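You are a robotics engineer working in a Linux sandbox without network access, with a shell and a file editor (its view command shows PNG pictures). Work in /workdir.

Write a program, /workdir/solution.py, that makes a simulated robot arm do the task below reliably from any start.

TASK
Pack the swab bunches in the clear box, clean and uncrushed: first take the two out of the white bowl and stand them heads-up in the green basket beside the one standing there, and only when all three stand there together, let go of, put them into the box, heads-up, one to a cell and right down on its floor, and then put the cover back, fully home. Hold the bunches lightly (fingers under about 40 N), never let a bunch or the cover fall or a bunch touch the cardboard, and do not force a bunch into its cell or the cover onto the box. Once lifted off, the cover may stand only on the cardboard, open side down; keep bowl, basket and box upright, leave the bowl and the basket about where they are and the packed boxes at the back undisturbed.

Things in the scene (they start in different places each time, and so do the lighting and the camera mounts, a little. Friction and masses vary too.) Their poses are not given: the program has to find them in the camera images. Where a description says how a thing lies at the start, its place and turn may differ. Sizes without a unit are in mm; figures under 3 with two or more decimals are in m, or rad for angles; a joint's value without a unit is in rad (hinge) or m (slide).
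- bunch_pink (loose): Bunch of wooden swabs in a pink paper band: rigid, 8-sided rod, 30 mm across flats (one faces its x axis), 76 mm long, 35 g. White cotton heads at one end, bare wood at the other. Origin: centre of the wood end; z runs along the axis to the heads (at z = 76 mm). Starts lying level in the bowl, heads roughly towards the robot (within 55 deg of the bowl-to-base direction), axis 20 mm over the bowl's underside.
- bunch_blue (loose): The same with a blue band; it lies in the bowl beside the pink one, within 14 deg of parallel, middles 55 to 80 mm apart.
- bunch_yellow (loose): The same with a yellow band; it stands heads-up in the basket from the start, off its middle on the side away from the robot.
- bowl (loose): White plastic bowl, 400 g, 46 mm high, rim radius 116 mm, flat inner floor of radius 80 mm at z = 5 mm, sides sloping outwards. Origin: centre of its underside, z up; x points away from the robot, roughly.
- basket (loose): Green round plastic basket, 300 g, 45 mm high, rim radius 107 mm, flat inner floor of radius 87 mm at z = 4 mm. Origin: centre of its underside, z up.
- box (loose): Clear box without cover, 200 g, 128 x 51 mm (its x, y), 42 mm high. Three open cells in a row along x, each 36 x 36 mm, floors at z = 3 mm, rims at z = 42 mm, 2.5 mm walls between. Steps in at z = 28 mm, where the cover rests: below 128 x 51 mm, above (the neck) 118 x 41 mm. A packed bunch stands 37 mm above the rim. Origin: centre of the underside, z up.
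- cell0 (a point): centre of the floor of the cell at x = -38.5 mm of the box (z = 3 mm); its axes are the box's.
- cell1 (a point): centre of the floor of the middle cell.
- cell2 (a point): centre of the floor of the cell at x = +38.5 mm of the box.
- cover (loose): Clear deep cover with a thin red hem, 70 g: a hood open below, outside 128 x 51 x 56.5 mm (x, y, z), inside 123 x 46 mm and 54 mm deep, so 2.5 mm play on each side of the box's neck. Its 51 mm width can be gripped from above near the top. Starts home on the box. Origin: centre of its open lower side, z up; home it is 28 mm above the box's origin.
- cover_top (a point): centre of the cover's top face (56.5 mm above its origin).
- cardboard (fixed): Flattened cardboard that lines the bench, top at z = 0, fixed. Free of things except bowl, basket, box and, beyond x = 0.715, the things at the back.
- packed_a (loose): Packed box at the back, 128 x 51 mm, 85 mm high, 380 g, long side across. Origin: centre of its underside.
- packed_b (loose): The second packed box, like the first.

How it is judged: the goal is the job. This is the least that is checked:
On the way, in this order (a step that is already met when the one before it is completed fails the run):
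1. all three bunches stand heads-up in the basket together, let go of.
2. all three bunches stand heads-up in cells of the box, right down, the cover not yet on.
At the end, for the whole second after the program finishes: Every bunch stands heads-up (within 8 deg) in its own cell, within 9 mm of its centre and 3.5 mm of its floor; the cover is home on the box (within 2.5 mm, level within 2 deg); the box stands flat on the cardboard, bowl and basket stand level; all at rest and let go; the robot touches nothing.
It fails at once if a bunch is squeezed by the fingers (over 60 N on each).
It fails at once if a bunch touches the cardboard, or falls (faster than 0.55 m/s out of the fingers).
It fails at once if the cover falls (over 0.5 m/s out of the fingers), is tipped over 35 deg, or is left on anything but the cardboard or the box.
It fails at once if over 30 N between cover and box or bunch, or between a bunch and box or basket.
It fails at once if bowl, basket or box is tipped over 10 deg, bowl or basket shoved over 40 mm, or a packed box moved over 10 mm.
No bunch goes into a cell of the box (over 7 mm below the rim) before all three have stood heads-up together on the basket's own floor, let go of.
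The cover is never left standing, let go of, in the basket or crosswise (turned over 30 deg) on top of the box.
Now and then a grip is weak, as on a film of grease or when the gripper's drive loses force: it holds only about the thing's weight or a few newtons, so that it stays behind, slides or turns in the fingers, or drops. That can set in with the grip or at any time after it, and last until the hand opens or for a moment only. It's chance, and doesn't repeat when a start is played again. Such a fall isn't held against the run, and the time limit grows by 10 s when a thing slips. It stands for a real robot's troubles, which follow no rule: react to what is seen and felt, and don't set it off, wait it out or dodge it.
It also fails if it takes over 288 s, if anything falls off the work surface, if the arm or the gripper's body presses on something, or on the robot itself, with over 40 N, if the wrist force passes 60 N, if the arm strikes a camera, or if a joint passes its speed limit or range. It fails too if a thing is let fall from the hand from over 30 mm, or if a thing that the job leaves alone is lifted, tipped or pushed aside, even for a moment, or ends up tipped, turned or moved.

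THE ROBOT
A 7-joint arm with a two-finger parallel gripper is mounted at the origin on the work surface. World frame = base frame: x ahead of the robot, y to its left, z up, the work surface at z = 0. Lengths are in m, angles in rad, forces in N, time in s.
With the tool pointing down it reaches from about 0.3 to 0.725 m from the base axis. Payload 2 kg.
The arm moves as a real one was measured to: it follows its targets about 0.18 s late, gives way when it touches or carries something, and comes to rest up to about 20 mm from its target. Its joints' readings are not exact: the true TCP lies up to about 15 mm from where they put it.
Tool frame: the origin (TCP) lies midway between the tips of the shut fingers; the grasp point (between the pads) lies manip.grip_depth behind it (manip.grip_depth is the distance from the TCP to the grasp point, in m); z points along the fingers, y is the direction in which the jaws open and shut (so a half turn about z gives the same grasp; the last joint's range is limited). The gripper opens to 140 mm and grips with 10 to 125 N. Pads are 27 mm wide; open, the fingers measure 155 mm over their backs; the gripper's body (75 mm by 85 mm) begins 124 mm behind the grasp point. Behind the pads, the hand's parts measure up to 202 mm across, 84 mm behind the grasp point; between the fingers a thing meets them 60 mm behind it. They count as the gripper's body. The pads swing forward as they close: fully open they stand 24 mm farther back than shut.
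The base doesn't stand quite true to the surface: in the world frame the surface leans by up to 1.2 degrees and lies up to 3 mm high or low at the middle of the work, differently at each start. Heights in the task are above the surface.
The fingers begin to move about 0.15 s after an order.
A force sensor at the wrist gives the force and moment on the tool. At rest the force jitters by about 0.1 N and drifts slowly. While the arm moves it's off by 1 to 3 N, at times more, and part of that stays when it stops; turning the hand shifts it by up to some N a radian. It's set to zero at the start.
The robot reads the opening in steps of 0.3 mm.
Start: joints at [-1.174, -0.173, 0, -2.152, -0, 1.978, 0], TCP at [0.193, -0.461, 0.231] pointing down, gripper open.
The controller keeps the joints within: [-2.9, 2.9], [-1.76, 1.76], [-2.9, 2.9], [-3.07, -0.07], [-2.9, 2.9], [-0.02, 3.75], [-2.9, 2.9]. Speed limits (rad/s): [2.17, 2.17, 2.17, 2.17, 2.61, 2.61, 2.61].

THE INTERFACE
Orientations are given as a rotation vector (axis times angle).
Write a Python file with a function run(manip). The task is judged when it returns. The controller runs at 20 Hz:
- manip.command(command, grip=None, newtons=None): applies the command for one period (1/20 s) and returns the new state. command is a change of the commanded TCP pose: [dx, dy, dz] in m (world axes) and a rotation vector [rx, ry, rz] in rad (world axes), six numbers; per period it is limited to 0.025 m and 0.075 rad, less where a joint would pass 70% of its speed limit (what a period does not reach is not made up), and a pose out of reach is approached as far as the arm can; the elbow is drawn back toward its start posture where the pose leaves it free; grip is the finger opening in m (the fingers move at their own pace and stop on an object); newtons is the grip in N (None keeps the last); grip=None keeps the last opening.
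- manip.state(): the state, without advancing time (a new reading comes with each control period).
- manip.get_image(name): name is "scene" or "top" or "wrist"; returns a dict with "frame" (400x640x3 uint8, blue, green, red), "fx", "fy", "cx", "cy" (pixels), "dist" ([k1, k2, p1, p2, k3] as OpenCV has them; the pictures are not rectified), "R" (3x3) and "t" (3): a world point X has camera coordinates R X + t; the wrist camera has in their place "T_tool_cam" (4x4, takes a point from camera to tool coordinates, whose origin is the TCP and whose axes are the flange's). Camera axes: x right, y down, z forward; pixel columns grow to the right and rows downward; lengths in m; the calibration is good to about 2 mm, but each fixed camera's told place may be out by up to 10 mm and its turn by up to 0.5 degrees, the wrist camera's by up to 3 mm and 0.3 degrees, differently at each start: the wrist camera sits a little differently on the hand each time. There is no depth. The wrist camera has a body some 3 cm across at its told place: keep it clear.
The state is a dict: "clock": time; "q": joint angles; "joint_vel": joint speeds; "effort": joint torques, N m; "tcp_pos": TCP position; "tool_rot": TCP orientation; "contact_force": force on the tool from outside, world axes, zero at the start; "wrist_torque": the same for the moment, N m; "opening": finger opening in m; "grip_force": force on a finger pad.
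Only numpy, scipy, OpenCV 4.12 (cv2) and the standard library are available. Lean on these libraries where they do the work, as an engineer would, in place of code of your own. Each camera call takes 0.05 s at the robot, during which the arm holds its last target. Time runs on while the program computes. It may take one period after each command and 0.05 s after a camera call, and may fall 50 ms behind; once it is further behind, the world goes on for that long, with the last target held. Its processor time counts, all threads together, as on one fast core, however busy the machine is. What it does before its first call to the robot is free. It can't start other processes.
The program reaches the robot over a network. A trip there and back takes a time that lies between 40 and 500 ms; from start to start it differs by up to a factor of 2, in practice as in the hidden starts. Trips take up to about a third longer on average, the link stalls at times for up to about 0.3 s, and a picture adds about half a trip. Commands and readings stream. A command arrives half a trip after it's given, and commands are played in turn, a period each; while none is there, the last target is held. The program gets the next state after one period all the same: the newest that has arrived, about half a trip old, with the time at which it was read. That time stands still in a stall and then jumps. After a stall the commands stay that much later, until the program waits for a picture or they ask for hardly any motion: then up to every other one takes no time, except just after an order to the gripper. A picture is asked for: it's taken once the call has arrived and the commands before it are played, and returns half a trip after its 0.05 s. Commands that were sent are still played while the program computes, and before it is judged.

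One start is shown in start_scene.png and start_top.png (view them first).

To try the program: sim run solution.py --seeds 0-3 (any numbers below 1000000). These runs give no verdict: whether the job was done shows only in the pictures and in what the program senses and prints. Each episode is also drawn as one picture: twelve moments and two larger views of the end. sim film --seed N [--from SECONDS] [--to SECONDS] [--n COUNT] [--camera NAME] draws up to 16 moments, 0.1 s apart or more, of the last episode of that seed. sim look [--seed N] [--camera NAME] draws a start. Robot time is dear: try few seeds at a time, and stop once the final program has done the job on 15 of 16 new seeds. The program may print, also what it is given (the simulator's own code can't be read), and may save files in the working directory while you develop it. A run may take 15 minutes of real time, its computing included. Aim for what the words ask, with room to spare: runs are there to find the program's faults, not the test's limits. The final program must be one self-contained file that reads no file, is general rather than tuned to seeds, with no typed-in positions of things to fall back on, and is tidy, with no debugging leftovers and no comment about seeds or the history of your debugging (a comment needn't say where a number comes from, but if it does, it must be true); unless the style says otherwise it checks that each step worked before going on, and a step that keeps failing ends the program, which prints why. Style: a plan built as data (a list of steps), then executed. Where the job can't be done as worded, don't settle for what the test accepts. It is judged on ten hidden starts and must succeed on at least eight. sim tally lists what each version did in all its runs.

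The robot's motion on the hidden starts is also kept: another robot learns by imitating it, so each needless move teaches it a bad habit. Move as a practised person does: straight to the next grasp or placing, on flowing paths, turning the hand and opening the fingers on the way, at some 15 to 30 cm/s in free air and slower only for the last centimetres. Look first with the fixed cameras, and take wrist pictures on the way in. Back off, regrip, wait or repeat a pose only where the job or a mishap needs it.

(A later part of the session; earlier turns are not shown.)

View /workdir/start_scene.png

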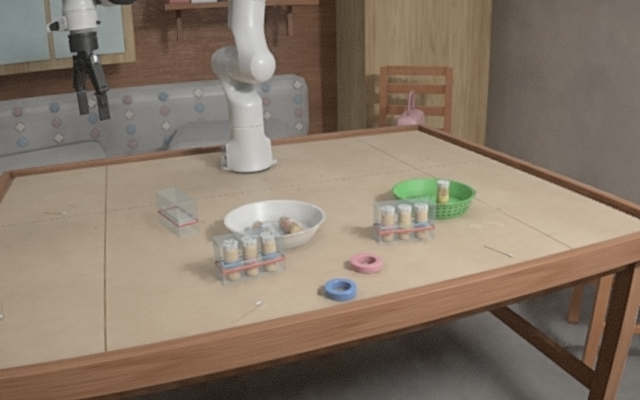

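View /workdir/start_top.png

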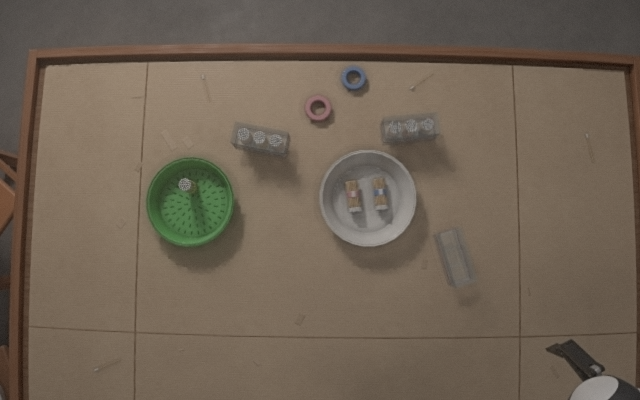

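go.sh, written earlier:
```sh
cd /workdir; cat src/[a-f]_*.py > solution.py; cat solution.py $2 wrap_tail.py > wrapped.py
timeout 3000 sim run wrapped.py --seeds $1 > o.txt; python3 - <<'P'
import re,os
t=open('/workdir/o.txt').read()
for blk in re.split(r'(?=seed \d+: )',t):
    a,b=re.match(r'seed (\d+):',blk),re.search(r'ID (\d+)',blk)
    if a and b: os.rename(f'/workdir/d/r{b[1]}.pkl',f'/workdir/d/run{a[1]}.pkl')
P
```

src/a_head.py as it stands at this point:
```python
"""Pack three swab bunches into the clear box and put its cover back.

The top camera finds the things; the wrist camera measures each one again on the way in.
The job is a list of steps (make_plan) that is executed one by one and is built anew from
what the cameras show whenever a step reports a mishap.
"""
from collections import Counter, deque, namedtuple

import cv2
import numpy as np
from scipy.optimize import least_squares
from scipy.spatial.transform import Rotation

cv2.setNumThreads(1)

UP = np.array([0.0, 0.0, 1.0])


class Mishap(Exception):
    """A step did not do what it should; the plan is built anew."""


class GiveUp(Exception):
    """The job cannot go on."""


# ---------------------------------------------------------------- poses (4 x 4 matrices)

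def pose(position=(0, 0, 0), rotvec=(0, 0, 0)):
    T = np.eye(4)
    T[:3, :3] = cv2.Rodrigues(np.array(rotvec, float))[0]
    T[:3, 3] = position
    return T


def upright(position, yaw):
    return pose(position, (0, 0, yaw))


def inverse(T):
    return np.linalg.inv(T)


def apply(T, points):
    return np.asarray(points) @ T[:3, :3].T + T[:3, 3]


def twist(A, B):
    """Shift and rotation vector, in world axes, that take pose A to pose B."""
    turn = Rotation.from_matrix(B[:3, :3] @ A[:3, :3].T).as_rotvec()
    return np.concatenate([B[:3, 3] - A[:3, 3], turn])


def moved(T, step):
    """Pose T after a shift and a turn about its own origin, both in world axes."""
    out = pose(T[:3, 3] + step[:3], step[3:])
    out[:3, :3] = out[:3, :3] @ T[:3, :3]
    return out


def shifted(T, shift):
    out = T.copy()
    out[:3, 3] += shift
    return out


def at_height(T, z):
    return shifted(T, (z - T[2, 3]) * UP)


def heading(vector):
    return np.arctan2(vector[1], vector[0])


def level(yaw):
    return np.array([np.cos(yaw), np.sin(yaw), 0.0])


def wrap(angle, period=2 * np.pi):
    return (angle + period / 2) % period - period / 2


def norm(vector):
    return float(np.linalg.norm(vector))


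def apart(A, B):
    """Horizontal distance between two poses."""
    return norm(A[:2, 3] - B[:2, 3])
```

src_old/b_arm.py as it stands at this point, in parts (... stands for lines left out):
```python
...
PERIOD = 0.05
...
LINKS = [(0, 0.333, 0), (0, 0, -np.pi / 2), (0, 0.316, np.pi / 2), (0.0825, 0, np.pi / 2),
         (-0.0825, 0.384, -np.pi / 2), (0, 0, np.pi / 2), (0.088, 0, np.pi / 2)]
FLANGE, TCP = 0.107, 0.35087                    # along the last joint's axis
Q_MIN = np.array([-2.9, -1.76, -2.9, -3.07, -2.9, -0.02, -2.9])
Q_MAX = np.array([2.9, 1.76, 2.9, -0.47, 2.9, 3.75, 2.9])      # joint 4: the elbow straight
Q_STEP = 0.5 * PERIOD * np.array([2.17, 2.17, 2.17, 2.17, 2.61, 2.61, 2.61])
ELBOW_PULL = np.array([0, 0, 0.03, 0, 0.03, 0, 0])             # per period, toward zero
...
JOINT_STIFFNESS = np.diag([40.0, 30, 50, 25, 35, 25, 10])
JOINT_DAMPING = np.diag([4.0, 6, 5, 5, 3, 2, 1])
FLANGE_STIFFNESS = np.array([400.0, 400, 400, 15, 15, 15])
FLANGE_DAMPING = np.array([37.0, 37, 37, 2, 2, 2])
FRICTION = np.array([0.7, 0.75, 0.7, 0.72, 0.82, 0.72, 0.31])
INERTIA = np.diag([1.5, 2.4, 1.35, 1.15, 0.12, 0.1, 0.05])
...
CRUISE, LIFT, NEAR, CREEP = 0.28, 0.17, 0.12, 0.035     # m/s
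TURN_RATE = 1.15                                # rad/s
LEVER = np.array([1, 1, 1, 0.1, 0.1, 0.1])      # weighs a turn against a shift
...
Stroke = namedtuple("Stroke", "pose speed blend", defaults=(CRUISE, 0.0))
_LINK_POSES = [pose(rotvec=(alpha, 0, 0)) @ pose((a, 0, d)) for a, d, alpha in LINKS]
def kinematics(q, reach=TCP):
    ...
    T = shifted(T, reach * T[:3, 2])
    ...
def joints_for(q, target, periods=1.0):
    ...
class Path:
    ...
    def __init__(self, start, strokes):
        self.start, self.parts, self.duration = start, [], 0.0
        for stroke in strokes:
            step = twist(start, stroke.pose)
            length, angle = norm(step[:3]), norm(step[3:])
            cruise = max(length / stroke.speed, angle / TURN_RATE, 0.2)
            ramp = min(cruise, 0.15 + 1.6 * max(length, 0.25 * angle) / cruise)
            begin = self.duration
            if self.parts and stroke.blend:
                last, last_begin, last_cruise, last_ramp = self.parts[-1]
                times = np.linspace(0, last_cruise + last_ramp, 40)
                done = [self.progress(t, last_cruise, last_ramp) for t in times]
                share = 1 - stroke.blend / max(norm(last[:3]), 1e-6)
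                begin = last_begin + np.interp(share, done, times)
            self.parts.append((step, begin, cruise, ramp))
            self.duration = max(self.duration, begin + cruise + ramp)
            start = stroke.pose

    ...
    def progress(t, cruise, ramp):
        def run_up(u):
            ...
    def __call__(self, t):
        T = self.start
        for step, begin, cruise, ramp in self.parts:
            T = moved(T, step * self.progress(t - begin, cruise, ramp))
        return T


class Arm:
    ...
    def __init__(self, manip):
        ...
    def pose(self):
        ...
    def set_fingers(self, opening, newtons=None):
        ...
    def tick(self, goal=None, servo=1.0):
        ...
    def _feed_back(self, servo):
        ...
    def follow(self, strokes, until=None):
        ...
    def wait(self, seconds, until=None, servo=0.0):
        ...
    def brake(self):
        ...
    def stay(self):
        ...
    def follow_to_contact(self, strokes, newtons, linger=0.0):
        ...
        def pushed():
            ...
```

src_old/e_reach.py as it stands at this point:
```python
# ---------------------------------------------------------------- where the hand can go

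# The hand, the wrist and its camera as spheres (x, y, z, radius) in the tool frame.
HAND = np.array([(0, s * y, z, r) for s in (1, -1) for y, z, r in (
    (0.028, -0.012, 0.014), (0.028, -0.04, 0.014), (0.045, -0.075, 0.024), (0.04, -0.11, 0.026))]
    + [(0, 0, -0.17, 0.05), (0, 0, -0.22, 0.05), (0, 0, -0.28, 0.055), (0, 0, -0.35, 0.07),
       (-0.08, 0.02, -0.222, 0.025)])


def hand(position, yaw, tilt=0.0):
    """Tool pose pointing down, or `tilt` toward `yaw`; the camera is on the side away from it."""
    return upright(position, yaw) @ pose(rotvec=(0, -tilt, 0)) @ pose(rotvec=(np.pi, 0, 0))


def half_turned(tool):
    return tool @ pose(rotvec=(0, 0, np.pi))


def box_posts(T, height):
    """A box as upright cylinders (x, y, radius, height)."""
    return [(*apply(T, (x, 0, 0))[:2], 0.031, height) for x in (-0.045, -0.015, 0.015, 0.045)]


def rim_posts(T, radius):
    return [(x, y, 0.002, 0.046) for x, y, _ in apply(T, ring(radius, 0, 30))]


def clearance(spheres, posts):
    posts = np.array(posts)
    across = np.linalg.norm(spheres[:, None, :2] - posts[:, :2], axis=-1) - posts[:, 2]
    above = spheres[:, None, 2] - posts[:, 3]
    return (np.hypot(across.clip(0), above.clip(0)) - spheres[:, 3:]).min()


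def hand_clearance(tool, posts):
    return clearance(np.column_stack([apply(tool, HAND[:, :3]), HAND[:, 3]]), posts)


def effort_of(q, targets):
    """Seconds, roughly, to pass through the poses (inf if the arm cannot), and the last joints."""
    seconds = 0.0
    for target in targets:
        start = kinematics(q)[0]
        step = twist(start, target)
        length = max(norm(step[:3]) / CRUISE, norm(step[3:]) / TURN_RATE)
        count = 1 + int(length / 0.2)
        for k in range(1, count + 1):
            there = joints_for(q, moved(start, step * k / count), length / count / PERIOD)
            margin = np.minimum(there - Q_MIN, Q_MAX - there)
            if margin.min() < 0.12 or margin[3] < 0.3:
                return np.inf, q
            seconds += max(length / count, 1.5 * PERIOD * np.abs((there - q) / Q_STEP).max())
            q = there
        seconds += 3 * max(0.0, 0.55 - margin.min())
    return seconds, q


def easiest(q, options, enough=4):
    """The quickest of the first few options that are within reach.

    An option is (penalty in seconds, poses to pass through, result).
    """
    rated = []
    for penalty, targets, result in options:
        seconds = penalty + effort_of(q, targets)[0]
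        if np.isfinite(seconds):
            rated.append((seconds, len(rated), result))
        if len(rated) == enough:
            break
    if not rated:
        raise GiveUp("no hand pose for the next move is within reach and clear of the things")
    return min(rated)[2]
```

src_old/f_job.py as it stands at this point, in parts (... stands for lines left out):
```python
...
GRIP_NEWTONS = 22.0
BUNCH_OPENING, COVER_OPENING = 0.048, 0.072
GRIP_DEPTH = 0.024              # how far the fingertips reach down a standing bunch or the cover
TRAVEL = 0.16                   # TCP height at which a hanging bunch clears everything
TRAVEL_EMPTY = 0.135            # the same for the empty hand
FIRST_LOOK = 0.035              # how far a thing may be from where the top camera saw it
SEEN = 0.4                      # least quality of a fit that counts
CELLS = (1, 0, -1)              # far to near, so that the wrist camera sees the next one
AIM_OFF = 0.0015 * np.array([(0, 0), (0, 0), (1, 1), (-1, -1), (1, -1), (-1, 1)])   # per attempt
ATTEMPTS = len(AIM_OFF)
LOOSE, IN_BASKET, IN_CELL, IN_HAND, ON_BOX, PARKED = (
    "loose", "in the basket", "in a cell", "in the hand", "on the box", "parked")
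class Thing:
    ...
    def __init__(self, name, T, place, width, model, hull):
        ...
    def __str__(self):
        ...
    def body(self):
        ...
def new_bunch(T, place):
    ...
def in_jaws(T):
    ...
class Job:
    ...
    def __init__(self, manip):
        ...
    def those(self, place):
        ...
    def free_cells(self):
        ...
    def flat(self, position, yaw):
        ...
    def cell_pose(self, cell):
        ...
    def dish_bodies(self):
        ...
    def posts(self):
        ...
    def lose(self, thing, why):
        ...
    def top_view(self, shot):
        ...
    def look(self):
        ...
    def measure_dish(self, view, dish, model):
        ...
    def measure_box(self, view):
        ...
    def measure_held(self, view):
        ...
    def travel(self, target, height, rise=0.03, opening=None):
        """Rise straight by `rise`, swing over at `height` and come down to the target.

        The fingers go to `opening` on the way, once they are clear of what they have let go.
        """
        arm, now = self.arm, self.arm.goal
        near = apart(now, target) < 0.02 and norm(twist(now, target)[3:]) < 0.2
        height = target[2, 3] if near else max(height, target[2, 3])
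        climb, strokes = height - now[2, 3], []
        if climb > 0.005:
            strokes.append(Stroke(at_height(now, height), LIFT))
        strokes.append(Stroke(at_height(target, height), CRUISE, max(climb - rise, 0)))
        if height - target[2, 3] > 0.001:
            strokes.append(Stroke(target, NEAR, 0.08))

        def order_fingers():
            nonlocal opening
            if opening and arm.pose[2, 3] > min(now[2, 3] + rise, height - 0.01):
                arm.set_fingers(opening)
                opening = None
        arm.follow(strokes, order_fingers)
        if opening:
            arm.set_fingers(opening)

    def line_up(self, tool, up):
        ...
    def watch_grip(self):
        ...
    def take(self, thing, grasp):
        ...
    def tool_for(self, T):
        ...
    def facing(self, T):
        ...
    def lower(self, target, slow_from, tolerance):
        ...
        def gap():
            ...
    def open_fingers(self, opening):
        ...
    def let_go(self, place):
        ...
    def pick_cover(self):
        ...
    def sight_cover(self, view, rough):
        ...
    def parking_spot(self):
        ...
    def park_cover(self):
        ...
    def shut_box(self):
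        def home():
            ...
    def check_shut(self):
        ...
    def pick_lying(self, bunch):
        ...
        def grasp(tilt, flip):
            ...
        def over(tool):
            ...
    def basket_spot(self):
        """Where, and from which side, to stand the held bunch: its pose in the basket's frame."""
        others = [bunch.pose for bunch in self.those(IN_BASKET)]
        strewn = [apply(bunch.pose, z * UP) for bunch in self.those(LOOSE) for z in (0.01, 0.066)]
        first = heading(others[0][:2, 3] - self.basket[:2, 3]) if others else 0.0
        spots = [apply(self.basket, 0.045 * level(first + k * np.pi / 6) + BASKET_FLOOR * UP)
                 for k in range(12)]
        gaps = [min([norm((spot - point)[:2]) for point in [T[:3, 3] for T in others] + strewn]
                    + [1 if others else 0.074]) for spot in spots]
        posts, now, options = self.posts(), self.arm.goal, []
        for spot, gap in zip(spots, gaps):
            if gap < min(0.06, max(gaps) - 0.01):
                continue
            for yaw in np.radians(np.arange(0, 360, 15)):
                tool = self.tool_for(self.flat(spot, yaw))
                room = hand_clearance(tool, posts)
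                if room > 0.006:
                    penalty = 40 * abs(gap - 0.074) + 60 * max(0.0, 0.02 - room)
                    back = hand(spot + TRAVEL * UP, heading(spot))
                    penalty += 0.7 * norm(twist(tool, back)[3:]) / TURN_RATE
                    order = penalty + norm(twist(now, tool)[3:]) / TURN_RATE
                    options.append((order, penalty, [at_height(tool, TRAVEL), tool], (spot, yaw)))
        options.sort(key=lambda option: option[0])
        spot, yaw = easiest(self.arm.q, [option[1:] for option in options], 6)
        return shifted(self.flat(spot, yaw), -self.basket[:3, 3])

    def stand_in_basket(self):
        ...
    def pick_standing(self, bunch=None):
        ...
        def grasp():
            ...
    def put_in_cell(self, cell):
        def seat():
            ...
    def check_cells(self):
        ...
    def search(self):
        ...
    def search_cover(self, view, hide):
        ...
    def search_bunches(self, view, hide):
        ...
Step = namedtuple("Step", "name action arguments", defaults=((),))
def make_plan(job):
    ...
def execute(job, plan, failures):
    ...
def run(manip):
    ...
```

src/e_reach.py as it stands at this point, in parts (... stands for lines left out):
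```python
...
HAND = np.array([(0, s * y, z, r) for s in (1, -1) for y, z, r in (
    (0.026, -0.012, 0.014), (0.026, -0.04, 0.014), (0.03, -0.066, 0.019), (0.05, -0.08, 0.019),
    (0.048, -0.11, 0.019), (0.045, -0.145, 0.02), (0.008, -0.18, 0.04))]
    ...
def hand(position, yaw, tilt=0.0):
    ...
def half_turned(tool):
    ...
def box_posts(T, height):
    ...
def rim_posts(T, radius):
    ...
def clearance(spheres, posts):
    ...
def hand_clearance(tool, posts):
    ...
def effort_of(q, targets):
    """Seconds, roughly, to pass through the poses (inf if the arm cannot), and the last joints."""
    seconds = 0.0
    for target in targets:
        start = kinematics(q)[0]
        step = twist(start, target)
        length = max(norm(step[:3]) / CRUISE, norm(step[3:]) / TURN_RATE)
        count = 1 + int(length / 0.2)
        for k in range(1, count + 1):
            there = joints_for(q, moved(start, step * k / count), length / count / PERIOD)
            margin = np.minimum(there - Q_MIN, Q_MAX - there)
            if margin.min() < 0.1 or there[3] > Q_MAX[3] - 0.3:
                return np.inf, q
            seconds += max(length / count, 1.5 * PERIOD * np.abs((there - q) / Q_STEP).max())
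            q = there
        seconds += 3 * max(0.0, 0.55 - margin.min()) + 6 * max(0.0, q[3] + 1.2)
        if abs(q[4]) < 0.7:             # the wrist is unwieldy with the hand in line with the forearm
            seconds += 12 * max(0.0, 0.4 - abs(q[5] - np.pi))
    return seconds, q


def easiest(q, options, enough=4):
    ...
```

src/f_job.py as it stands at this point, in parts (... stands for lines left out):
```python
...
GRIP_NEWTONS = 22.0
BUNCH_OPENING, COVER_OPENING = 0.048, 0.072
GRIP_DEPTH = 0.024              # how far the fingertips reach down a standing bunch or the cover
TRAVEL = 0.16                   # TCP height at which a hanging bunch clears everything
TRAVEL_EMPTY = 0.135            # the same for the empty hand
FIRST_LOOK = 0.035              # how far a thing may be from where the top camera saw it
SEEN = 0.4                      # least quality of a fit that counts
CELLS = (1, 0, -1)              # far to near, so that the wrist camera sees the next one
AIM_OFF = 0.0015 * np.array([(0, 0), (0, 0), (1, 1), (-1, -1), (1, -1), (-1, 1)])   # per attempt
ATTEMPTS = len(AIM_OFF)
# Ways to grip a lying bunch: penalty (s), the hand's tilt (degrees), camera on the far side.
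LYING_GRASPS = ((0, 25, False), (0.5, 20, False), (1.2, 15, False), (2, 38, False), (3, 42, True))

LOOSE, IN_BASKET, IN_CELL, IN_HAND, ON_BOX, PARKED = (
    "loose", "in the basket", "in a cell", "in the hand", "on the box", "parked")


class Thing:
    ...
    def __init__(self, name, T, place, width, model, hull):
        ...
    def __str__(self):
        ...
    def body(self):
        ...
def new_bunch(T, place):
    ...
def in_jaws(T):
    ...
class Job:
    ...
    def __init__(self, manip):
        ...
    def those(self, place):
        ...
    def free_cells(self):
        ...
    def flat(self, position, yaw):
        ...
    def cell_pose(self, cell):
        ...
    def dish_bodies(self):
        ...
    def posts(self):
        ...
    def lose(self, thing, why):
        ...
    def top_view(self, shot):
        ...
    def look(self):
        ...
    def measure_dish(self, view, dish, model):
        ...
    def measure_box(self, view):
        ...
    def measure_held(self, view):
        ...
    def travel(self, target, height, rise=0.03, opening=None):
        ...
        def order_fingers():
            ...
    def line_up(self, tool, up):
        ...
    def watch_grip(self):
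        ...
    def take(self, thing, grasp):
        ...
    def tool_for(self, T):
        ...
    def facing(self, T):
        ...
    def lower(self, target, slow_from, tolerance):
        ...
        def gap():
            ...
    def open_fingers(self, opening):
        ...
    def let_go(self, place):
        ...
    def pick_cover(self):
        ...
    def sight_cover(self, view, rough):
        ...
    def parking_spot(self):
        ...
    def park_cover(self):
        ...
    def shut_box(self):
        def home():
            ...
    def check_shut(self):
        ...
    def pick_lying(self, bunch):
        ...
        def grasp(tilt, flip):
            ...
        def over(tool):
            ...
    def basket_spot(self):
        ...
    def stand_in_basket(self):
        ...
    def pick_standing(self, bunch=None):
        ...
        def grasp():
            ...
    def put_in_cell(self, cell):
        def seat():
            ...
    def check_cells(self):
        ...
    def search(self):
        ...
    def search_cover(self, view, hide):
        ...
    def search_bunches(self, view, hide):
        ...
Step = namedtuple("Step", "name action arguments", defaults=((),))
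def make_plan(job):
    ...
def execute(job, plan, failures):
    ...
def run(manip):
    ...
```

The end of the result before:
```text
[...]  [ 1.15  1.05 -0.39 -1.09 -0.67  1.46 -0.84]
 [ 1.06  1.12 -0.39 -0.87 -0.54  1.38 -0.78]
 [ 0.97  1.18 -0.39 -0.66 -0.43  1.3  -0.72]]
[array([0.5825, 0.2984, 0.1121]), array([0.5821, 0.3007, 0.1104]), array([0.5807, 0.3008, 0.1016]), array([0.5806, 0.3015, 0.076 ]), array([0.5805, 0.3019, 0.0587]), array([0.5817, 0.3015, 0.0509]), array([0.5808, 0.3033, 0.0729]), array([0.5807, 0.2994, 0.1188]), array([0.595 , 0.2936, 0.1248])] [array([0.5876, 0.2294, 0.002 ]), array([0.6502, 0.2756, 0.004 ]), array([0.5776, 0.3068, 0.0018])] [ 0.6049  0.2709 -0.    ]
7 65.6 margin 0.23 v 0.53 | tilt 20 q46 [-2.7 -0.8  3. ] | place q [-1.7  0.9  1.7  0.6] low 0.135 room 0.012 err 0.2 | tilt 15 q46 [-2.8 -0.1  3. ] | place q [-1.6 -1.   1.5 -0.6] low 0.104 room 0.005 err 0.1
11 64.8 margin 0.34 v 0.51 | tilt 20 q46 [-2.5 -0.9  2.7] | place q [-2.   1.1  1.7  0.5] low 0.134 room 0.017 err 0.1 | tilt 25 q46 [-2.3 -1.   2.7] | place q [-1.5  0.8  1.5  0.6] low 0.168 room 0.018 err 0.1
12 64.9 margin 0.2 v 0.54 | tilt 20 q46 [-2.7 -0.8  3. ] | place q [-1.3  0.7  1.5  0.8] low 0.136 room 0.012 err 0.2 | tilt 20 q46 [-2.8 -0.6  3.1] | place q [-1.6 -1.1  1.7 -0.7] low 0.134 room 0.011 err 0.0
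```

```bash
cd /workdir && python3 - <<'P'
def sub(f,a,b):
    t=open(f).read();assert t.count(a)==1,(f,a,t.count(a));open(f,'w').write(t.replace(a,b))
A,B,C,D,E,F=['src/'+x for x in('a_head.py','b_arm.py','c_vision.py','d_survey.py','e_reach.py','f_job.py')]
sub(A,'''def shifted(T, shift):''','''def sweep(A, B):
    """From A to B in seven numbers: a shift, the shortest swing of the z axis, a spin about it."""
    axis = np.cross(A[:3, 2], B[:3, 2])
    swing = axis / max(norm(axis), 1e-9) * np.arctan2(norm(axis), A[:3, 2] @ B[:3, 2])
    step = np.concatenate([B[:3, 3] - A[:3, 3], swing])
    return np.append(step, heading((inverse(moved(A, step)) @ B)[:, 0]))


def swept(T, step):
    return moved(T, step[:6]) @ upright((0, 0, 0), step[6])


def shifted(T, shift):''')
sub(B,'step = twist(start, stroke.pose)','step = sweep(start, stroke.pose)')
sub(B,'T = moved(T, step * self.progress','T = swept(T, step * self.progress')
sub(E,'step = twist(start, target)','step = sweep(start, target)')
sub(E,'moved(start, step * k / count)','swept(start, step * k / count)')
sub(F,'''        strokes.append(Stroke(at_height(target, height), CRUISE, max(climb - rise, 0)))
''','''        swing = [at_height(target, height)]
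        if np.isinf(effort_of(arm.q, [at_height(now, height)] + swing)[0]):
            bearing = heading(now[:, 3] + target[:, 3])         # go by the middle of the reach
            swing.insert(0, hand(0.55 * level(bearing) + height * UP, bearing))
        strokes += [Stroke(T, CRUISE, blend) for T, blend in zip(swing, (max(climb - rise, 0), 0.04))]
''')
sub(F,'''                    penalty += 0.7 * norm(twist(tool, back)[3:]) / TURN_RATE
                    order = penalty + norm(twist(now, tool)[3:]) / TURN_RATE
                    options.append((order, penalty, [at_height(tool, TRAVEL), tool], (spot, yaw)))
''','''                    turning = norm(sweep(now, tool)[3:]) + norm(sweep(tool, back)[3:])
                    options.append((penalty + turning / TURN_RATE, penalty,
                                    [at_height(tool, TRAVEL), tool, back], (spot, yaw)))
''')
P
time (seq 0 23 | OMP_NUM_THREADS=1 timeout 1000 xargs -P 4 -n 6 python3 offjob.py)
```

```text
6 62.3 margin 0.51 v 0.52 | tilt 25 q46 [-2.4 -1.1  2.8] | place q [-1.4 -0.7  1.5 -0.7] low 0.166 room 0.017 err 0.1 | tilt 25 q46 [-2.3 -0.7  2.8] | place q [-1.5  0.8  1.5  0.6] low 0.167 room 0.017 err 0.1
0 62.0 margin 0.48 v 0.5 | tilt 25 q46 [-2.3 -1.   2.8] | place q [-1.4 -0.8  1.6 -0.8] low 0.166 room 0.017 err 0.2 | tilt 20 q46 [-2.1 -0.3  2.8] | place q [-1.3  0.8  1.4  0.7] low 0.137 room 0.012 err 0.1
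12 65.0 margin 0.29 v 0.51 | tilt 20 q46 [-2.7 -0.8  3. ] | place q [-1.3  0.7  1.5  0.8] low 0.138 room 0.014 err 0.3 | tilt 15 q46 [-2.7 -0.2  3. ] | place q [-1.5 -1.1  1.6 -0.7] low 0.104 room 0.007 err 0.1
18 67.0 margin 0.29 v 0.42 | tilt 20 q46 [-2.6 -0.6  3.1] | place q [-1.5 -0.9  1.5 -0.7] low 0.135 room 0.018 err 0.1 | tilt 25 q46 [-2.6 -1.1  3.2] | place q [-1.6 -1.   1.7 -0.7] low 0.167 room 0.019 err 0.3
7 65.7 margin 0.22 v 0.53 | tilt 20 q46 [-2.7 -0.8  3. ] | place q [-1.4  0.7  1.5  0.7] low 0.137 room 0.013 err 0.4 | tilt 15 q46 [-2.8 -0.1  3. ] | place q [-1.6 -1.   1.5 -0.6] low 0.105 room 0.007 err 0.1
1 67.0 margin 0.55 v 0.48 | tilt 15 q46 [-2.5 -0.   2.9] | place q [-1.7  0.9  1.7  0.6] low 0.105 room 0.008 err 0.2 | tilt 15 q46 [-2.4  0.   2.9] | place q [-1.3 -1.   1.5 -0.7] low 0.105 room 0.008 err 0.2
19 66.9 margin 0.6 v 0.49 | tilt 15 q46 [-2.4 -0.3  2.8] | place q [-1.5  0.7  1.4  0.6] low 0.106 room 0.008 err 0.2 | tilt 15 q46 [-2.4 -0.2  2.9] | place q [-1.5 -0.8  1.4 -0.6] low 0.105 room 0.006 err 0.1
13 68.0 margin 0.46 v 0.43 | tilt 15 q46 [-2.5 -0.2  2.9] | place q [-1.4  0.8  1.7  0.8] low 0.104 room 0.006 err 0.2 | tilt 15 q46 [-2.5 -0.1  2.9] | place q [-1.6 -1.2  1.7 -0.7] low 0.103 room 0.006 err 0.0
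2 62.4 margin 0.57 v 0.41 | tilt 20 q46 [-2.4 -0.6  2.9] | place q [-1.7 -1.   1.9 -0.7] low 0.136 room 0.019 err 0.2 | tilt 25 q46 [-2.3 -0.7  2.8] | place q [-1.6 -0.8  1.9 -0.8] low 0.167 room 0.018 err 0.1
8 63.3 margin 0.28 v 0.54 | tilt 20 q46 [-2.7 -0.9  3. ] | place q [-1.8 -0.9  1.6 -0.5] low 0.135 room 0.012 err 0.2 | tilt 25 q46 [-2.6 -1.2  2.9] | the path leaves the arm's reach | place q [-2.2  1.3  1.8  0.5] low 0.168 room 0.018 err 0.3
20 67.1 margin 0.61 v 0.5 | tilt 15 q46 [-2.2 -0.1  2.8] | place q [-1.5  0.6  1.4  0.6] low 0.106 room 0.012 err 0.2 | tilt 15 q46 [-2.1  0.1  2.8] | place q [-1.6 -0.9  1.4 -0.5] low 0.104 room 0.006 err 0.1
14 67.1 margin 0.24 v 0.53 | tilt 25 q46 [-2.6  1.4  3.1] | place q [-1.4  0.7  1.5  0.7] low 0.165 room 0.016 err 0.3 | tilt 15 q46 [-2.6  0.3  2.9] | place q [-1.6 -1.   1.5 -0.6] low 0.105 room 0.007 err 0.1
15 60.8 margin 0.36 v 0.57 | tilt 25 q46 [-2.5 -1.1  2.6] | place q [-1.4 -0.6  1.4 -0.6] low 0.167 room 0.020 err 0.2 | tilt 25 q46 [-2.4 -0.8  2.7] | place q [-1.3  0.8  1.3  0.6] low 0.167 room 0.018 err 0.2
21 62.5 margin 0.4 v 0.46 | tilt 20 q46 [-2.6 -0.9  2.8] | place q [-1.3 -0.7  1.5 -0.7] low 0.137 room 0.018 err 0.2 | tilt 25 q46 [-2.5 -1.1  2.9] | place q [-1.5 -0.8  1.7 -0.8] low 0.166 room 0.016 err 0.2
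3 66.2 margin 0.4 v 0.45 | tilt 15 q46 [-2.6  0.   3. ] | place q [-1.7  1.   1.7  0.7] low 0.105 room 0.007 err 0.2 | tilt 15 q46 [-2.6  0.1  2.9] | place q [-1.6 -1.1  1.6 -0.7] low 0.104 room 0.006 err 0.1
9 67.8 margin 0.25 v 0.62 | tilt 15 q46 [-2.7  0.1  3. ] | place q [-1.4  0.7  1.4  0.7] low 0.105 room 0.006 err 0.2 | tilt 25 q46 [-2.6  1.3  3.1] | place q [-2.   0.1  2.3 -1.3] low 0.127 room 0.017 err 1.5
4 60.8 margin 0.51 v 0.52 | tilt 25 q46 [-2.4 -1.1  2.8] | place q [-1.3 -0.8  1.6 -0.8] low 0.166 room 0.016 err 0.1 | tilt 25 q46 [-2.2 -0.6  2.7] | place q [-1.3  0.8  1.5  0.8] low 0.167 room 0.017 err 0.1
16 66.9 margin 0.64 v 0.47 | tilt 15 q46 [-2.3 -0.2  2.8] | place q [-1.6  0.9  1.7  0.7] low 0.104 room 0.007 err 0.2 | tilt 15 q46 [-2.3 -0.1  2.9] | place q [-1.2 -0.9  1.5 -0.8] low 0.105 room 0.008 err 0.2
10 61.7 margin 0.34 v 0.51 | tilt 20 q46 [-2.6 -0.9  2.8] | place q [-1.2 -0.8  1.5 -0.8] low 0.138 room 0.014 err 0.2 | tilt 25 q46 [-2.5 -1.   2.8] | place q [-2.1 -0.   2.5  1.4] low 0.165 room 0.018 err 1.0
22 67.0 margin 0.55 v 0.49 | tilt 15 q46 [-2.5 -0.2  2.9] | place q [-1.4  0.7  1.5  0.7] low 0.103 room 0.009 err 0.2 | tilt 15 q46 [-2.5 -0.1  2.9] | place q [-1.3 -0.9  1.4 -0.7] low 0.105 room 0.007 err 0.2
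17 60.6 margin 0.49 v 0.51 | tilt 20 q46 [-2.5 -0.8  2.9] | place q [-1.6 -0.7  1.4 -0.5] low 0.137 room 0.014 err 0.3 | tilt 25 q46 [-2.4 -0.9  2.8] | place q [-1.3  0.6  1.2  0.4] low 0.169 room 0.016 err 0.2
5 66.1 margin 0.57 v 0.43 | tilt 15 q46 [-2.1 -0.2  2.8] | place q [-1.5  0.8  1.7  0.8] low 0.104 room 0.007 err 0.2 | tilt 15 q46 [-2.2 -0.2  2.8] | place q [-1.2 -0.9  1.5 -0.8] low 0.104 room 0.007 err 0.1
23 62.9 margin 0.41 v 0.48 | tilt 20 q46 [-2.6 -0.9  2.9] | place q [-1.2 -0.8  1.5 -0.8] low 0.137 room 0.017 err 0.2 | tilt 25 q46 [-2.4 -0.9  2.8] | place q [-1.4 -0.8  1.7 -0.8] low 0.166 room 0.017 err 0.2
11 65.5 margin 0.33 v 0.53 | tilt 20 q46 [-2.5 -0.9  2.7] | place q [-2.   1.2  1.7  0.5] low 0.137 room 0.018 err 0.1 | tilt 20 q46 [-2.3 -0.8  2.7] | place q [-1.4  0.8  1.4  0.6] low 0.136 room 0.012 err 0.2

real	0m27.938s
user	1m49.561s
sys	0m0.603s
```

```bash
cd /workdir && python3 - <<'P'
def sub(f,a,b):
    t=open(f).read();assert t.count(a)==1,(f,a,t.count(a));open(f,'w').write(t.replace(a,b))
A,B,C,D,E,F=['src/'+x for x in('a_head.py','b_arm.py','c_vision.py','d_survey.py','e_reach.py','f_job.py')]
sub(E,'''        seconds += 3 * max(0.0, 0.55 - margin.min()) + 6 * max(0.0, q[3] + 1.2)
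        if abs(q[4]) < 0.7:             # the wrist is unwieldy with the hand in line with the forearm
            seconds += 12 * max(0.0, 0.4 - abs(q[5] - np.pi))
''','''        seconds += 3 * max(0.0, 0.55 - margin.min())
        seconds += 4 * max(0.0, abs(q[2]) - 0.5)        # the elbow swung out
        seconds += 6 * max(0.0, q[3] + 1.2)             # the elbow nearly straight
        seconds += 8 * max(0.0, q[5] - 2.8)             # the hand nearly in line with the forearm
''')
sub('offjob.py',"'v',","'q3',np.abs(Q[:,2]).max().round(1),'elbow',min(frames(q)[3][2,3] for q in Q[::4]).round(2),'jt',np.abs(np.diff(Q,axis=0)).sum().round(),'v',")
P
time (seq 0 23 | OMP_NUM_THREADS=1 timeout 1000 xargs -P 4 -n 6 python3 offjob.py)
```

```text
0 62.1 margin 0.54 q3 0.6 elbow 0.42 jt 54.0 v 0.5 | tilt 20 q46 [-2.2 -0.7  2.8] | place q [-1.4 -0.8  1.6 -0.8] low 0.135 room 0.012 err 0.2 | tilt 20 q46 [-2.1 -0.3  2.8] | place q [-1.3  0.8  1.4  0.7] low 0.137 room 0.012 err 0.1
6 62.3 margin 0.57 q3 0.7 elbow 0.44 jt 61.0 v 0.51 | tilt 20 q46 [-2.4 -0.7  2.8] | place q [-1.5  0.8  1.4  0.6] low 0.137 room 0.012 err 0.2 | tilt 20 q46 [-2.2 -0.7  2.7] | place q [-1.3 -0.7  1.4 -0.7] low 0.136 room 0.012 err 0.1
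12 65.0 margin 0.29 q3 0.8 elbow 0.4 jt 58.0 v 0.5 | tilt 15 q46 [-2.6 -0.5  2.9] | place q [-1.2  0.7  1.5  0.8] low 0.106 room 0.008 err 0.3 | tilt 15 q46 [-2.7 -0.2  3. ] | place q [-1.5 -1.1  1.6 -0.7] low 0.104 room 0.007 err 0.1
18 67.1 margin 0.43 q3 0.6 elbow 0.43 jt 63.0 v 0.42 | tilt 15 q46 [-2.6 -0.3  2.9] | place q [-1.4 -0.9  1.5 -0.7] low 0.103 room 0.010 err 0.1 | tilt 15 q46 [-2.6  0.   3. ] | place q [-1.5 -1.   1.6 -0.7] low 0.105 room 0.008 err 0.2
1 67.0 margin 0.55 q3 0.6 elbow 0.42 jt 59.0 v 0.48 | tilt 15 q46 [-2.5 -0.   2.9] | place q [-1.7  0.9  1.7  0.6] low 0.105 room 0.008 err 0.2 | tilt 15 q46 [-2.4  0.   2.9] | place q [-1.3 -1.   1.5 -0.7] low 0.105 room 0.008 err 0.2
7 65.9 margin 0.23 q3 0.9 elbow 0.46 jt 61.0 v 0.48 | tilt 15 q46 [-2.7 -0.5  2.9] | place q [-1.7  0.9  1.6  0.6] low 0.103 room 0.007 err 0.3 | tilt 15 q46 [-2.8 -0.1  3. ] | place q [-1.6 -1.   1.5 -0.6] low 0.105 room 0.007 err 0.1
19 66.9 margin 0.6 q3 0.5 elbow 0.45 jt 61.0 v 0.49 | tilt 15 q46 [-2.4 -0.3  2.8] | place q [-1.5  0.7  1.4  0.6] low 0.106 room 0.008 err 0.2 | tilt 15 q46 [-2.4 -0.2  2.9] | place q [-1.5 -0.8  1.4 -0.6] low 0.105 room 0.006 err 0.1
13 68.0 margin 0.46 q3 0.8 elbow 0.43 jt 61.0 v 0.43 | tilt 15 q46 [-2.5 -0.2  2.9] | place q [-1.4  0.8  1.7  0.8] low 0.104 room 0.006 err 0.2 | tilt 15 q46 [-2.5 -0.1  2.9] | place q [-1.6 -1.2  1.7 -0.7] low 0.103 room 0.006 err 0.0
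2 62.5 margin 0.65 q3 0.5 elbow 0.46 jt 47.0 v 0.36 | tilt 15 q46 [-2.4 -0.4  2.8] | place q [-1.7 -1.1  1.8 -0.7] low 0.104 room 0.013 err 0.2 | tilt 20 q46 [-2.2 -0.4  2.8] | place q [-1.5 -0.9  1.8 -0.8] low 0.136 room 0.011 err 0.2
8 62.4 margin 0.37 q3 1.0 elbow 0.45 jt 55.0 v 0.52 | tilt 15 q46 [-2.7 -0.4  2.9] | place q [-1.7 -0.9  1.5 -0.5] low 0.104 room 0.007 err 0.2 | tilt 15 q46 [-2.6 -0.4  2.9] | place q [-1.5  0.9  1.3  0.5] low 0.104 room 0.007 err 0.2
20 67.1 margin 0.61 q3 0.6 elbow 0.44 jt 58.0 v 0.5 | tilt 15 q46 [-2.2 -0.1  2.8] | place q [-1.5  0.6  1.4  0.6] low 0.106 room 0.012 err 0.2 | tilt 15 q46 [-2.1  0.1  2.8] | place q [-1.6 -0.9  1.4 -0.5] low 0.104 room 0.006 err 0.1
14 67.1 margin 0.39 q3 0.9 elbow 0.4 jt 61.0 v 0.49 | tilt 15 q46 [-2.6  0.3  2.9] | place q [-1.2  0.7  1.4  0.7] low 0.104 room 0.007 err 0.3 | tilt 15 q46 [-2.6  0.3  2.9] | place q [-1.6 -1.   1.5 -0.6] low 0.105 room 0.007 err 0.1
3 66.2 margin 0.4 q3 0.7 elbow 0.46 jt 60.0 v 0.45 | tilt 15 q46 [-2.6  0.   3. ] | place q [-1.7  1.   1.7  0.7] low 0.105 room 0.007 err 0.2 | tilt 15 q46 [-2.6  0.1  2.9] | place q [-1.6 -1.1  1.6 -0.7] low 0.104 room 0.006 err 0.1
9 66.9 margin 0.36 q3 0.9 elbow 0.43 jt 64.0 v 0.49 | tilt 15 q46 [-2.7  0.1  3. ] | place q [-1.4  0.7  1.4  0.7] low 0.105 room 0.006 err 0.2 | tilt 15 q46 [-2.6  0.3  2.9] | place q [-1.6 -1.   1.5 -0.6] low 0.105 room 0.007 err 0.1
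21 62.5 margin 0.46 q3 0.5 elbow 0.4 jt 49.0 v 0.41 | tilt 15 q46 [-2.6 -0.6  2.8] | place q [-1.2 -0.7  1.4 -0.8] low 0.106 room 0.011 err 0.2 | tilt 15 q46 [-2.5 -0.4  2.8] | place q [-1.3 -0.8  1.6 -0.8] low 0.105 room 0.007 err 0.2
15 61.5 margin 0.48 q3 0.8 elbow 0.44 jt 58.0 v 0.53 | tilt 15 q46 [-2.5 -0.6  2.7] | place q [-1.4  0.8  1.3  0.6] low 0.107 room 0.012 err 0.2 | tilt 15 q46 [-2.3 -0.6  2.6] | place q [-1.7 -1.   1.7 -0.6] low 0.105 room 0.007 err 0.2
4 60.8 margin 0.51 q3 0.7 elbow 0.44 jt 59.0 v 0.52 | tilt 25 q46 [-2.4 -1.1  2.8] | place q [-1.3 -0.8  1.6 -0.8] low 0.166 room 0.016 err 0.1 | tilt 25 q46 [-2.2 -0.6  2.7] | place q [-1.3  0.8  1.5  0.8] low 0.167 room 0.017 err 0.1
10 61.0 margin 0.44 q3 0.8 elbow 0.4 jt 58.0 v 0.53 | tilt 15 q46 [-2.6 -0.6  2.8] | place q [-1.8  1.2  1.7  0.6] low 0.106 room 0.011 err 0.2 | tilt 15 q46 [-2.5 -0.6  2.7] | place q [-1.2  0.8  1.4  0.8] low 0.104 room 0.007 err 0.2
22 67.0 margin 0.55 q3 0.6 elbow 0.41 jt 60.0 v 0.49 | tilt 15 q46 [-2.5 -0.2  2.9] | place q [-1.4  0.7  1.5  0.7] low 0.103 room 0.009 err 0.2 | tilt 15 q46 [-2.5 -0.1  2.9] | place q [-1.3 -0.9  1.4 -0.7] low 0.105 room 0.007 err 0.2
16 66.9 margin 0.64 q3 0.4 elbow 0.4 jt 54.0 v 0.47 | tilt 15 q46 [-2.3 -0.2  2.8] | place q [-1.6  0.9  1.7  0.7] low 0.104 room 0.007 err 0.2 | tilt 15 q46 [-2.3 -0.1  2.9] | place q [-1.2 -0.9  1.5 -0.8] low 0.105 room 0.008 err 0.2
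5 66.1 margin 0.57 q3 0.4 elbow 0.39 jt 57.0 v 0.43 | tilt 15 q46 [-2.1 -0.2  2.8] | place q [-1.5  0.8  1.7  0.8] low 0.104 room 0.007 err 0.2 | tilt 15 q46 [-2.2 -0.2  2.8] | place q [-1.2 -0.9  1.5 -0.8] low 0.104 room 0.007 err 0.1
11 65.3 margin 0.38 q3 1.0 elbow 0.41 jt 62.0 v 0.54 | tilt 15 q46 [-2.4 -0.6  2.7] | place q [-1.3 -0.7  1.3 -0.7] low 0.104 room 0.006 err 0.2 | tilt 25 q46 [-2.3 -0.8  2.7] | place q [-1.5  0.9  1.5  0.6] low 0.167 room 0.018 err 0.1
23 63.0 margin 0.48 q3 1.0 elbow 0.43 jt 59.0 v 0.53 | tilt 15 q46 [-2.5 -0.5  2.8] | place q [-1.4 -0.9  1.6 -0.7] low 0.103 room 0.005 err 0.2 | tilt 25 q46 [-2.4 -0.9  2.8] | place q [-1.4  1.   1.6  0.7] low 0.168 room 0.019 err 0.2
17 60.7 margin 0.53 q3 0.8 elbow 0.45 jt 56.0 v 0.51 | tilt 15 q46 [-2.4 -0.5  2.8] | place q [-1.5 -0.7  1.4 -0.5] low 0.106 room 0.009 err 0.2 | tilt 25 q46 [-2.4 -0.9  2.8] | place q [-1.3  0.6  1.2  0.4] low 0.168 room 0.016 err 0.2

real	0m28.153s
user	1m49.778s
sys	0m0.691s
```

```bash
cd /workdir && sed -i 's/(0.5, 20, False), (1.2, 15, False), (2, 38, False)/(0.4, 20, False), (1.8, 15, False), (2, 38, False)/' src/f_job.py && cat > ov.py <<'E'
E
time bash go.sh 3,5,7,8; cat o.txt | grep -v "fit \(bowl\|basket\)"
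```

View /workdir/start_scene.png

```text
seed 3: ran (55.19 s, 0.34 s of it while the program computed)
  peaks (forces smoothed over 0.04 s; joint_speed as a share of its limit): {'wrist_N': 7.28, 'joint_speed': 0.43}
  printed:
       0.0 s  lift the cover
          fit cover_model 0.97 [  0.7  -0.9  -2.  -22.2 -15.6   7.7]
       4.5 s  stand the cover on the cardboard
          fit cover_model 0.9 [-2.  -0.4 -0.6  0.7 -3.7  1.2]
          down True [-0.3  0.1 -2.1] open 50.0 23.0
       7.4 s  pick up bunch 2
          fit headless_bunch_model 0.8 [-0.2 -1.8  1.6 -4.2  2.  -0. ]
      12.1 s  stand bunch 2 in the basket
          fit bunch_model 0.68 [ 0.8 -0.3 -0.5  1.  19.7 -0. ]
          down True [ 0.6 -0.8 -8.1] open 28.5 22.0
      17.0 s  pick up bunch 3
          fit headless_bunch_model 0.54 [ -0.1  -4.1   2.6 -64.8   1.3  -0. ]
      21.7 s  stand bunch 3 in the basket
          fit bunch_model 0.62 [-0.  -0.2 -0.4 -0.5 21.1  0. ]
          down True [ 1.3 -0.9  6. ] open 28.8 21.2
      26.6 s  take a bunch for cell 2
          fit heads_model 0.86 [-2.9 -0.8  0.3 -0.  -0.   0. ]
          fit heads_model 0.79 [ 1.5  0.8  0.1 -0.   0.   0. ]
          fit heads_model 0.91 [ 1.8 -1.7 -0.  -0.  -0.   0. ]
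      31.4 s  put a bunch in cell 2
          fit bunch_model 0.73 [ 0.9 -0.2  0.5  1.2 -1.6  0. ]
          fit open_box_model 0.95 [ 0.9 -0.2 -0.1 -0.   0.  -1. ]
          fit bunch_model 0.69 [ 0.4 -0.  -0.7  0.6 -2.2  0. ]
          down False [-0.8  0.4 26.9] open 30.5 25.9
              the bunch does not go down into its cell
      36.4 s  put a bunch in cell 2
          fit bunch_model 0.85 [ 0.3 -0.2  1.   1.1 -1.9  0. ]
          fit open_box_model 0.9 [-1.8  0.7 -0.1 -0.  -0.  -4.1]
          fit bunch_model 0.85 [ 0.2 -0.1  0.1  0.8 -1.7  0. ]
          down False [-0.7  0.3 28.7] open 30.5 25.8
              the bunch does not go down into its cell
      39.3 s  put a bunch in cell 2
          fit bunch_model 0.78 [-0.1 -0.1 -0.1  0.7 -0.2 -0. ]
          fit open_box_model 0.94 [ 0.6  0.5 -0.1 -0.   0.   2.4]
          fit bunch_model 0.58 [-0.3  0.  -1.1  0.   0.6  0. ]
          down False [ -1.2   0.6 -11. ] open 30.5 25.6
              the bunch does not go down into its cell
      43.3 s  put a bunch in cell 2
          fit bunch_model 0.78 [ 0.1 -0.1  0.4  0.5 -0.5  0. ]
          fit open_box_model 0.93 [-1.  -0.7 -0.  -0.  -0.  -3.1]
          fit bunch_model 0.85 [ 0.  -0.  -0.3  0.2 -2.9  0. ]
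          down False [-1.6  1.2 27.7] open 30.5 25.8
              the bunch does not go down into its cell
      46.5 s  put a bunch in cell 2
          fit bunch_model 0.81 [-0.  -0.1 -0.1  0.2 -0.6 -0. ]
          fit open_box_model 0.89 [-0.3  0.5 -0.1 -0.   0.  -0.1]
          fit bunch_model 0.56 [-0.2  0.   0.   0.6 -0.5  0. ]
          down False [ -1.    0.2 -10.9] open 30.5 25.4
              the bunch does not go down into its cell
      50.6 s  put a bunch in cell 2
          fit bunch_model 0.89 [ 0.2 -0.1 -0.2  0.4  0.6 -0. ]
          fit open_box_model 0.93 [ -1.4  -1.1  -0.1  -0.    0.  -16.8]
          fit bunch_model 0.85 [ 0.2 -0.1  0.8  0.5 -1.5  0. ]
          down False [-1.4 -0.  28.5] open 30.5 25.9
              the bunch does not go down into its cell
    Stopped: 'put a bunch in cell 2' failed 6 times: the bunch does not go down into its cell.
    ID 75289187
seed 5: ran (69.13 s, 0.41 s of it while the program computed)
  peaks (forces smoothed over 0.04 s; joint_speed as a share of its limit): {'wrist_N': 10.31, 'joint_speed': 0.48}
  printed:
       0.0 s  lift the cover
          fit cover_model 0.79 [  0.5  -7.2  -2.1  -8.2 -11.5  10.1]
       4.2 s  stand the cover on the cardboard
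          fit cover_model 0.84 [-1.3 -0.5  0.2 -1.  -4.5  0.1]
          down True [-0.4  0.6  2.2] open 50.0 23.1
       6.9 s  pick up bunch 2
          fit headless_bunch_model 0.73 [-0.1  4.5  1.6 57.8  0.7  0. ]
      11.1 s  stand bunch 2 in the basket
          fit bunch_model 0.76 [ 0.5 -0.2 -0.6  1.3  9.3 -0. ]
          down True [ 1.3 -1.5  0.3] open 28.8 22.4
      15.7 s  pick up bunch 3
          fit headless_bunch_model 0.59 [-0.2  0.3  0.7  9.5  2.6  0. ]
      20.2 s  stand bunch 3 in the basket
          fit bunch_model 0.7 [ 0.2 -0.2  1.1 -0.5 17.9  0. ]
          fit bunch_model 0.63 [-0.1 -0.2 -0.9 -0.1  9.2 -0. ]
          down False [0.5 1.2 9.1] open 28.5 22.7
              the bunch does not come down on the basket's floor
      24.9 s  stand bunch 3 in the basket
          fit bunch_model 0.79 [ 1.8 -0.1 -1.4  0.2  7.  -0. ]
          down True [1.5 1.3 3.4] open 28.5 22.6
      27.3 s  take a bunch for cell 2
          fit heads_model 0.92 [-0.5 -1.5 -0.1 -0.   0.   0. ]
          fit heads_model 0.79 [-4.3 -3.7 -0.1  0.  -0.   0. ]
          fit heads_model 0.54 [ 3.  -3.1 -0.2  0.  -0.  -0. ]
      31.8 s  put a bunch in cell 2
          fit bunch_model 0.88 [-0.3 -0.1 -1.9  0.  -1.1 -0. ]
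          fit open_box_model 0.95 [ 0.5  0.7 -0.1 -0.  -0.  -3.8]
          down True [-0.4 -0.  -5.7] open 29.8 22.7
      37.9 s  take a bunch for cell 1
          fit heads_model 0.64 [-1.2 -2.8 -0.2  0.  -0.  -0. ]
      42.7 s  put a bunch in cell 1
          fit bunch_model 0.58 [-0.1  0.  -2.5 -0.  -0.8  0. ]
          fit open_box_model 0.91 [ 0.6  0.9 -0.1 -0.  -0.   1.2]
          down True [-0.4  0.2 -2.4] open 28.8 22.9
      48.8 s  take a bunch for cell 0
          fit heads_model 0.54 [-0.4  0.1 -0.2  0.  -0.  -0. ]
      53.4 s  put a bunch in cell 0
          fit bunch_model 0.58 [-1.6 -0.   1.1 -0.2 -2.5 -0. ]
          fit open_box_model 0.93 [-0.2  1.  -0.1 -0.  -0.   3.4]
          down True [-0.8  0.3 -0.8] open 29.1 22.3
      59.5 s  check the cells
          fit open_box_model 0.78 [-1.2  1.9  0.  -0.   0.  -8.1]
      60.6 s  pick up the cover
          fit cover_model 0.95 [ 0.5 -2.6  0.4 -0.1  0.6 -1.2]
      63.2 s  put the cover on the box
          fit cover_model 0.9 [ -1.1  -0.5  -0.9   0.  -10.6   0.7]
          down True [-0.   0.4 -0.7] open 50.0 22.8
      66.8 s  check the cover
          fit cover_model 0.8 [ 3.2 -0.1  1.8 -3.6  5.3 -5. ]
    Done: the three bunches are packed and the cover is home.
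    ID 76467634
seed 7: ran (22.93 s, 0.3 s of it while the program computed)
  peaks (forces smoothed over 0.04 s; joint_speed as a share of its limit): {'wrist_N': 8.24, 'joint_speed': 0.47}
  printed:
       0.0 s  lift the cover
          fit cover_model 0.94 [  4.3  -5.2   0.5   0.2 -17.5   9.5]
       4.4 s  stand the cover on the cardboard
          fit cover_model 0.96 [-0.2 -0.3 -0.3 -0.7 -3.8  0.7]
          down True [-0.7 -0.2 -2.3] open 50.0 23.0
       7.2 s  pick up bunch 2
          fit headless_bunch_model 0.72 [-0.1  1.6  0.5 11.3  2.4  0. ]
      11.9 s  stand bunch 2 in the basket
          fit bunch_model 0.76 [ 1.8  0.1 -0.2  0.7 18.2 -0. ]
          down True [0.3 0.5 3.8] open 28.8 21.5
      16.8 s  pick up bunch 3
          fit headless_bunch_model 0.53 [ -0.1  -0.7   1.1 -54.1   1.7  -0. ]
      21.5 s  stand bunch 3 in the basket
    Stopped: no hand pose for the next move is within reach and clear of the things.
    ID 77509605
seed 8: ran (70.92 s, 0.42 s of it while the program computed)
  peaks (forces smoothed over 0.04 s; joint_speed as a share of its limit): {'wrist_N': 8.16, 'joint_speed': 0.41}
  printed:
       0.0 s  lift the cover
          fit cover_model 0.91 [  0.5   2.1   2.5 -22.8  -9.   52.5]
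       4.6 s  stand the cover on the cardboard
          fit cover_model 0.93 [ 0.1 -0.2 -1.6  0.2  4.7 -0. ]
          down True [-0.5 -0.1  3.9] open 49.7 31.2
       7.3 s  pick up bunch 2
          fit headless_bunch_model 0.56 [ -0.2  -3.7   0.9 -29.3   2.2  -0. ]
      12.3 s  stand bunch 2 in the basket
              the bunch has stayed behind
      13.1 s  pick up bunch 2
          fit headless_bunch_model 0.59 [-0.1 -2.4 -1.1  6.5  1.9  0. ]
      16.2 s  stand bunch 2 in the basket
          fit bunch_model 0.53 [ 0.9 -0.   1.2  0.3 29.  -0. ]
          fit bunch_model 0.69 [-0.2 -0.2 -1.2 -0.3 23.   0. ]
          down True [0.5 1.6 8.2] open 28.8 21.6
      21.6 s  pick up bunch 3
          fit headless_bunch_model 0.83 [ -0.2  -1.7   0.6 -23.9   1.4  -0. ]
      26.6 s  stand bunch 3 in the basket
          fit bunch_model 0.69 [ 1.9 -0.1  0.6  0.9  9.9 -0. ]
          down True [1.4 1.2 3.4] open 28.8 21.5
      31.3 s  take a bunch for cell 2
          fit heads_model 0.68 [-1.9 -2.  -0.3  0.  -0.  -0. ]
          fit heads_model 0.86 [ 4.3 -2.3 -0.3  0.  -0.   0. ]
          fit heads_model 0.79 [ 5.2 -5.7 -0.2  0.  -0.   0. ]
      35.8 s  put a bunch in cell 2
          fit bunch_model 0.71 [-1.  -0.   1.2 -0.1 -1.7 -0. ]
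          fit open_box_model 0.99 [ 1.5 -1.2 -0.1 -0.  -0.  -5.3]
          down True [-1.2  0.2 -0.1] open 29.5 21.8
      41.2 s  take a bunch for cell 1
          fit heads_model 0.71 [-1.5 -2.5 -0.2  0.   0.   0. ]
      45.0 s  put a bunch in cell 1
          fit bunch_model 0.42 [-1.5 -0.1  1.7 -0.2 -2.4 -0. ]
          fit bunch_model 0.5 [-2.1 -0.1 -7.4 -1.1 -4.4 -0. ]
          fit bunch_model 0.62 [-2.9 -0.  -6.2 -1.2 -7.  -0. ]
          fit bunch_model 0.5 [ 1.3 -0.2  0.4 -0.3 -1.5  0. ]
          fit bunch_model 0.71 [-3.4  0.  -3.7 -1.8 -7.9 -0. ]
          fit open_box_model 0.95 [ 1.5 -1.7 -0.  -0.  -0.  -8.8]
          fit bunch_model 0.5 [ 0.3 -0.   1.  -0.1 -3.  -0. ]
          down False [-1.1 -0.3 41.5] open 28.8 22.9
              the bunch does not go down into its cell
      48.6 s  put a bunch in cell 1
          fit bunch_model 0.71 [-0.4 -0.1 -2.1 -0.3 -0.6  0. ]
          fit open_box_model 0.94 [-1.7 -2.8 -0.1 -0.  -0.  -4.8]
          down True [-1.6  0.   3.4] open 28.8 23.2
      52.4 s  take a bunch for cell 0
          fit heads_model 0.64 [-1.4 -0.1 -0.2  0.  -0.   0. ]
      56.2 s  put a bunch in cell 0
          fit bunch_model 0.64 [-1.1 -0.1  0.9 -0.2 -3.8 -0. ]
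          fit open_box_model 0.86 [ 0.2  2.1 -0.  -0.  -0.  -4. ]
          down True [-1.5 -0.2  5.6] open 28.8 21.9
      61.3 s  check the cells
          fit open_box_model 0.89 [-2.   2.   0.  -0.  -0.  -6.8]
      62.3 s  pick up the cover
          fit cover_model 0.91 [ 1.3 -1.4  1.  -1.8  0.1 -1.8]
      64.9 s  put the cover on the box
          fit cover_model 0.89 [ 0.7 -0.1 -0.7  0.3 -7.1  0.1]
          down True [-1.6  0.4  2.4] open 50.0 24.1
      68.5 s  check the cover
          fit cover_model 0.71 [ 1.6  1.1 -1.   0.6 -2.1 -5.9]
    Done: the three bunches are packed and the cover is home.
    ID 76897716
seed 3 drawn, picture: /workdir/pics/film_41_3.png
seed 5 drawn, picture: /workdir/pics/film_41_5.png
seed 7 drawn, picture: /workdir/pics/film_41_7.png
seed 8 drawn, picture: /workdir/pics/film_41_8.png
4 run

real	2m18.303s
user	0m0.062s
sys	0m0.026s
```

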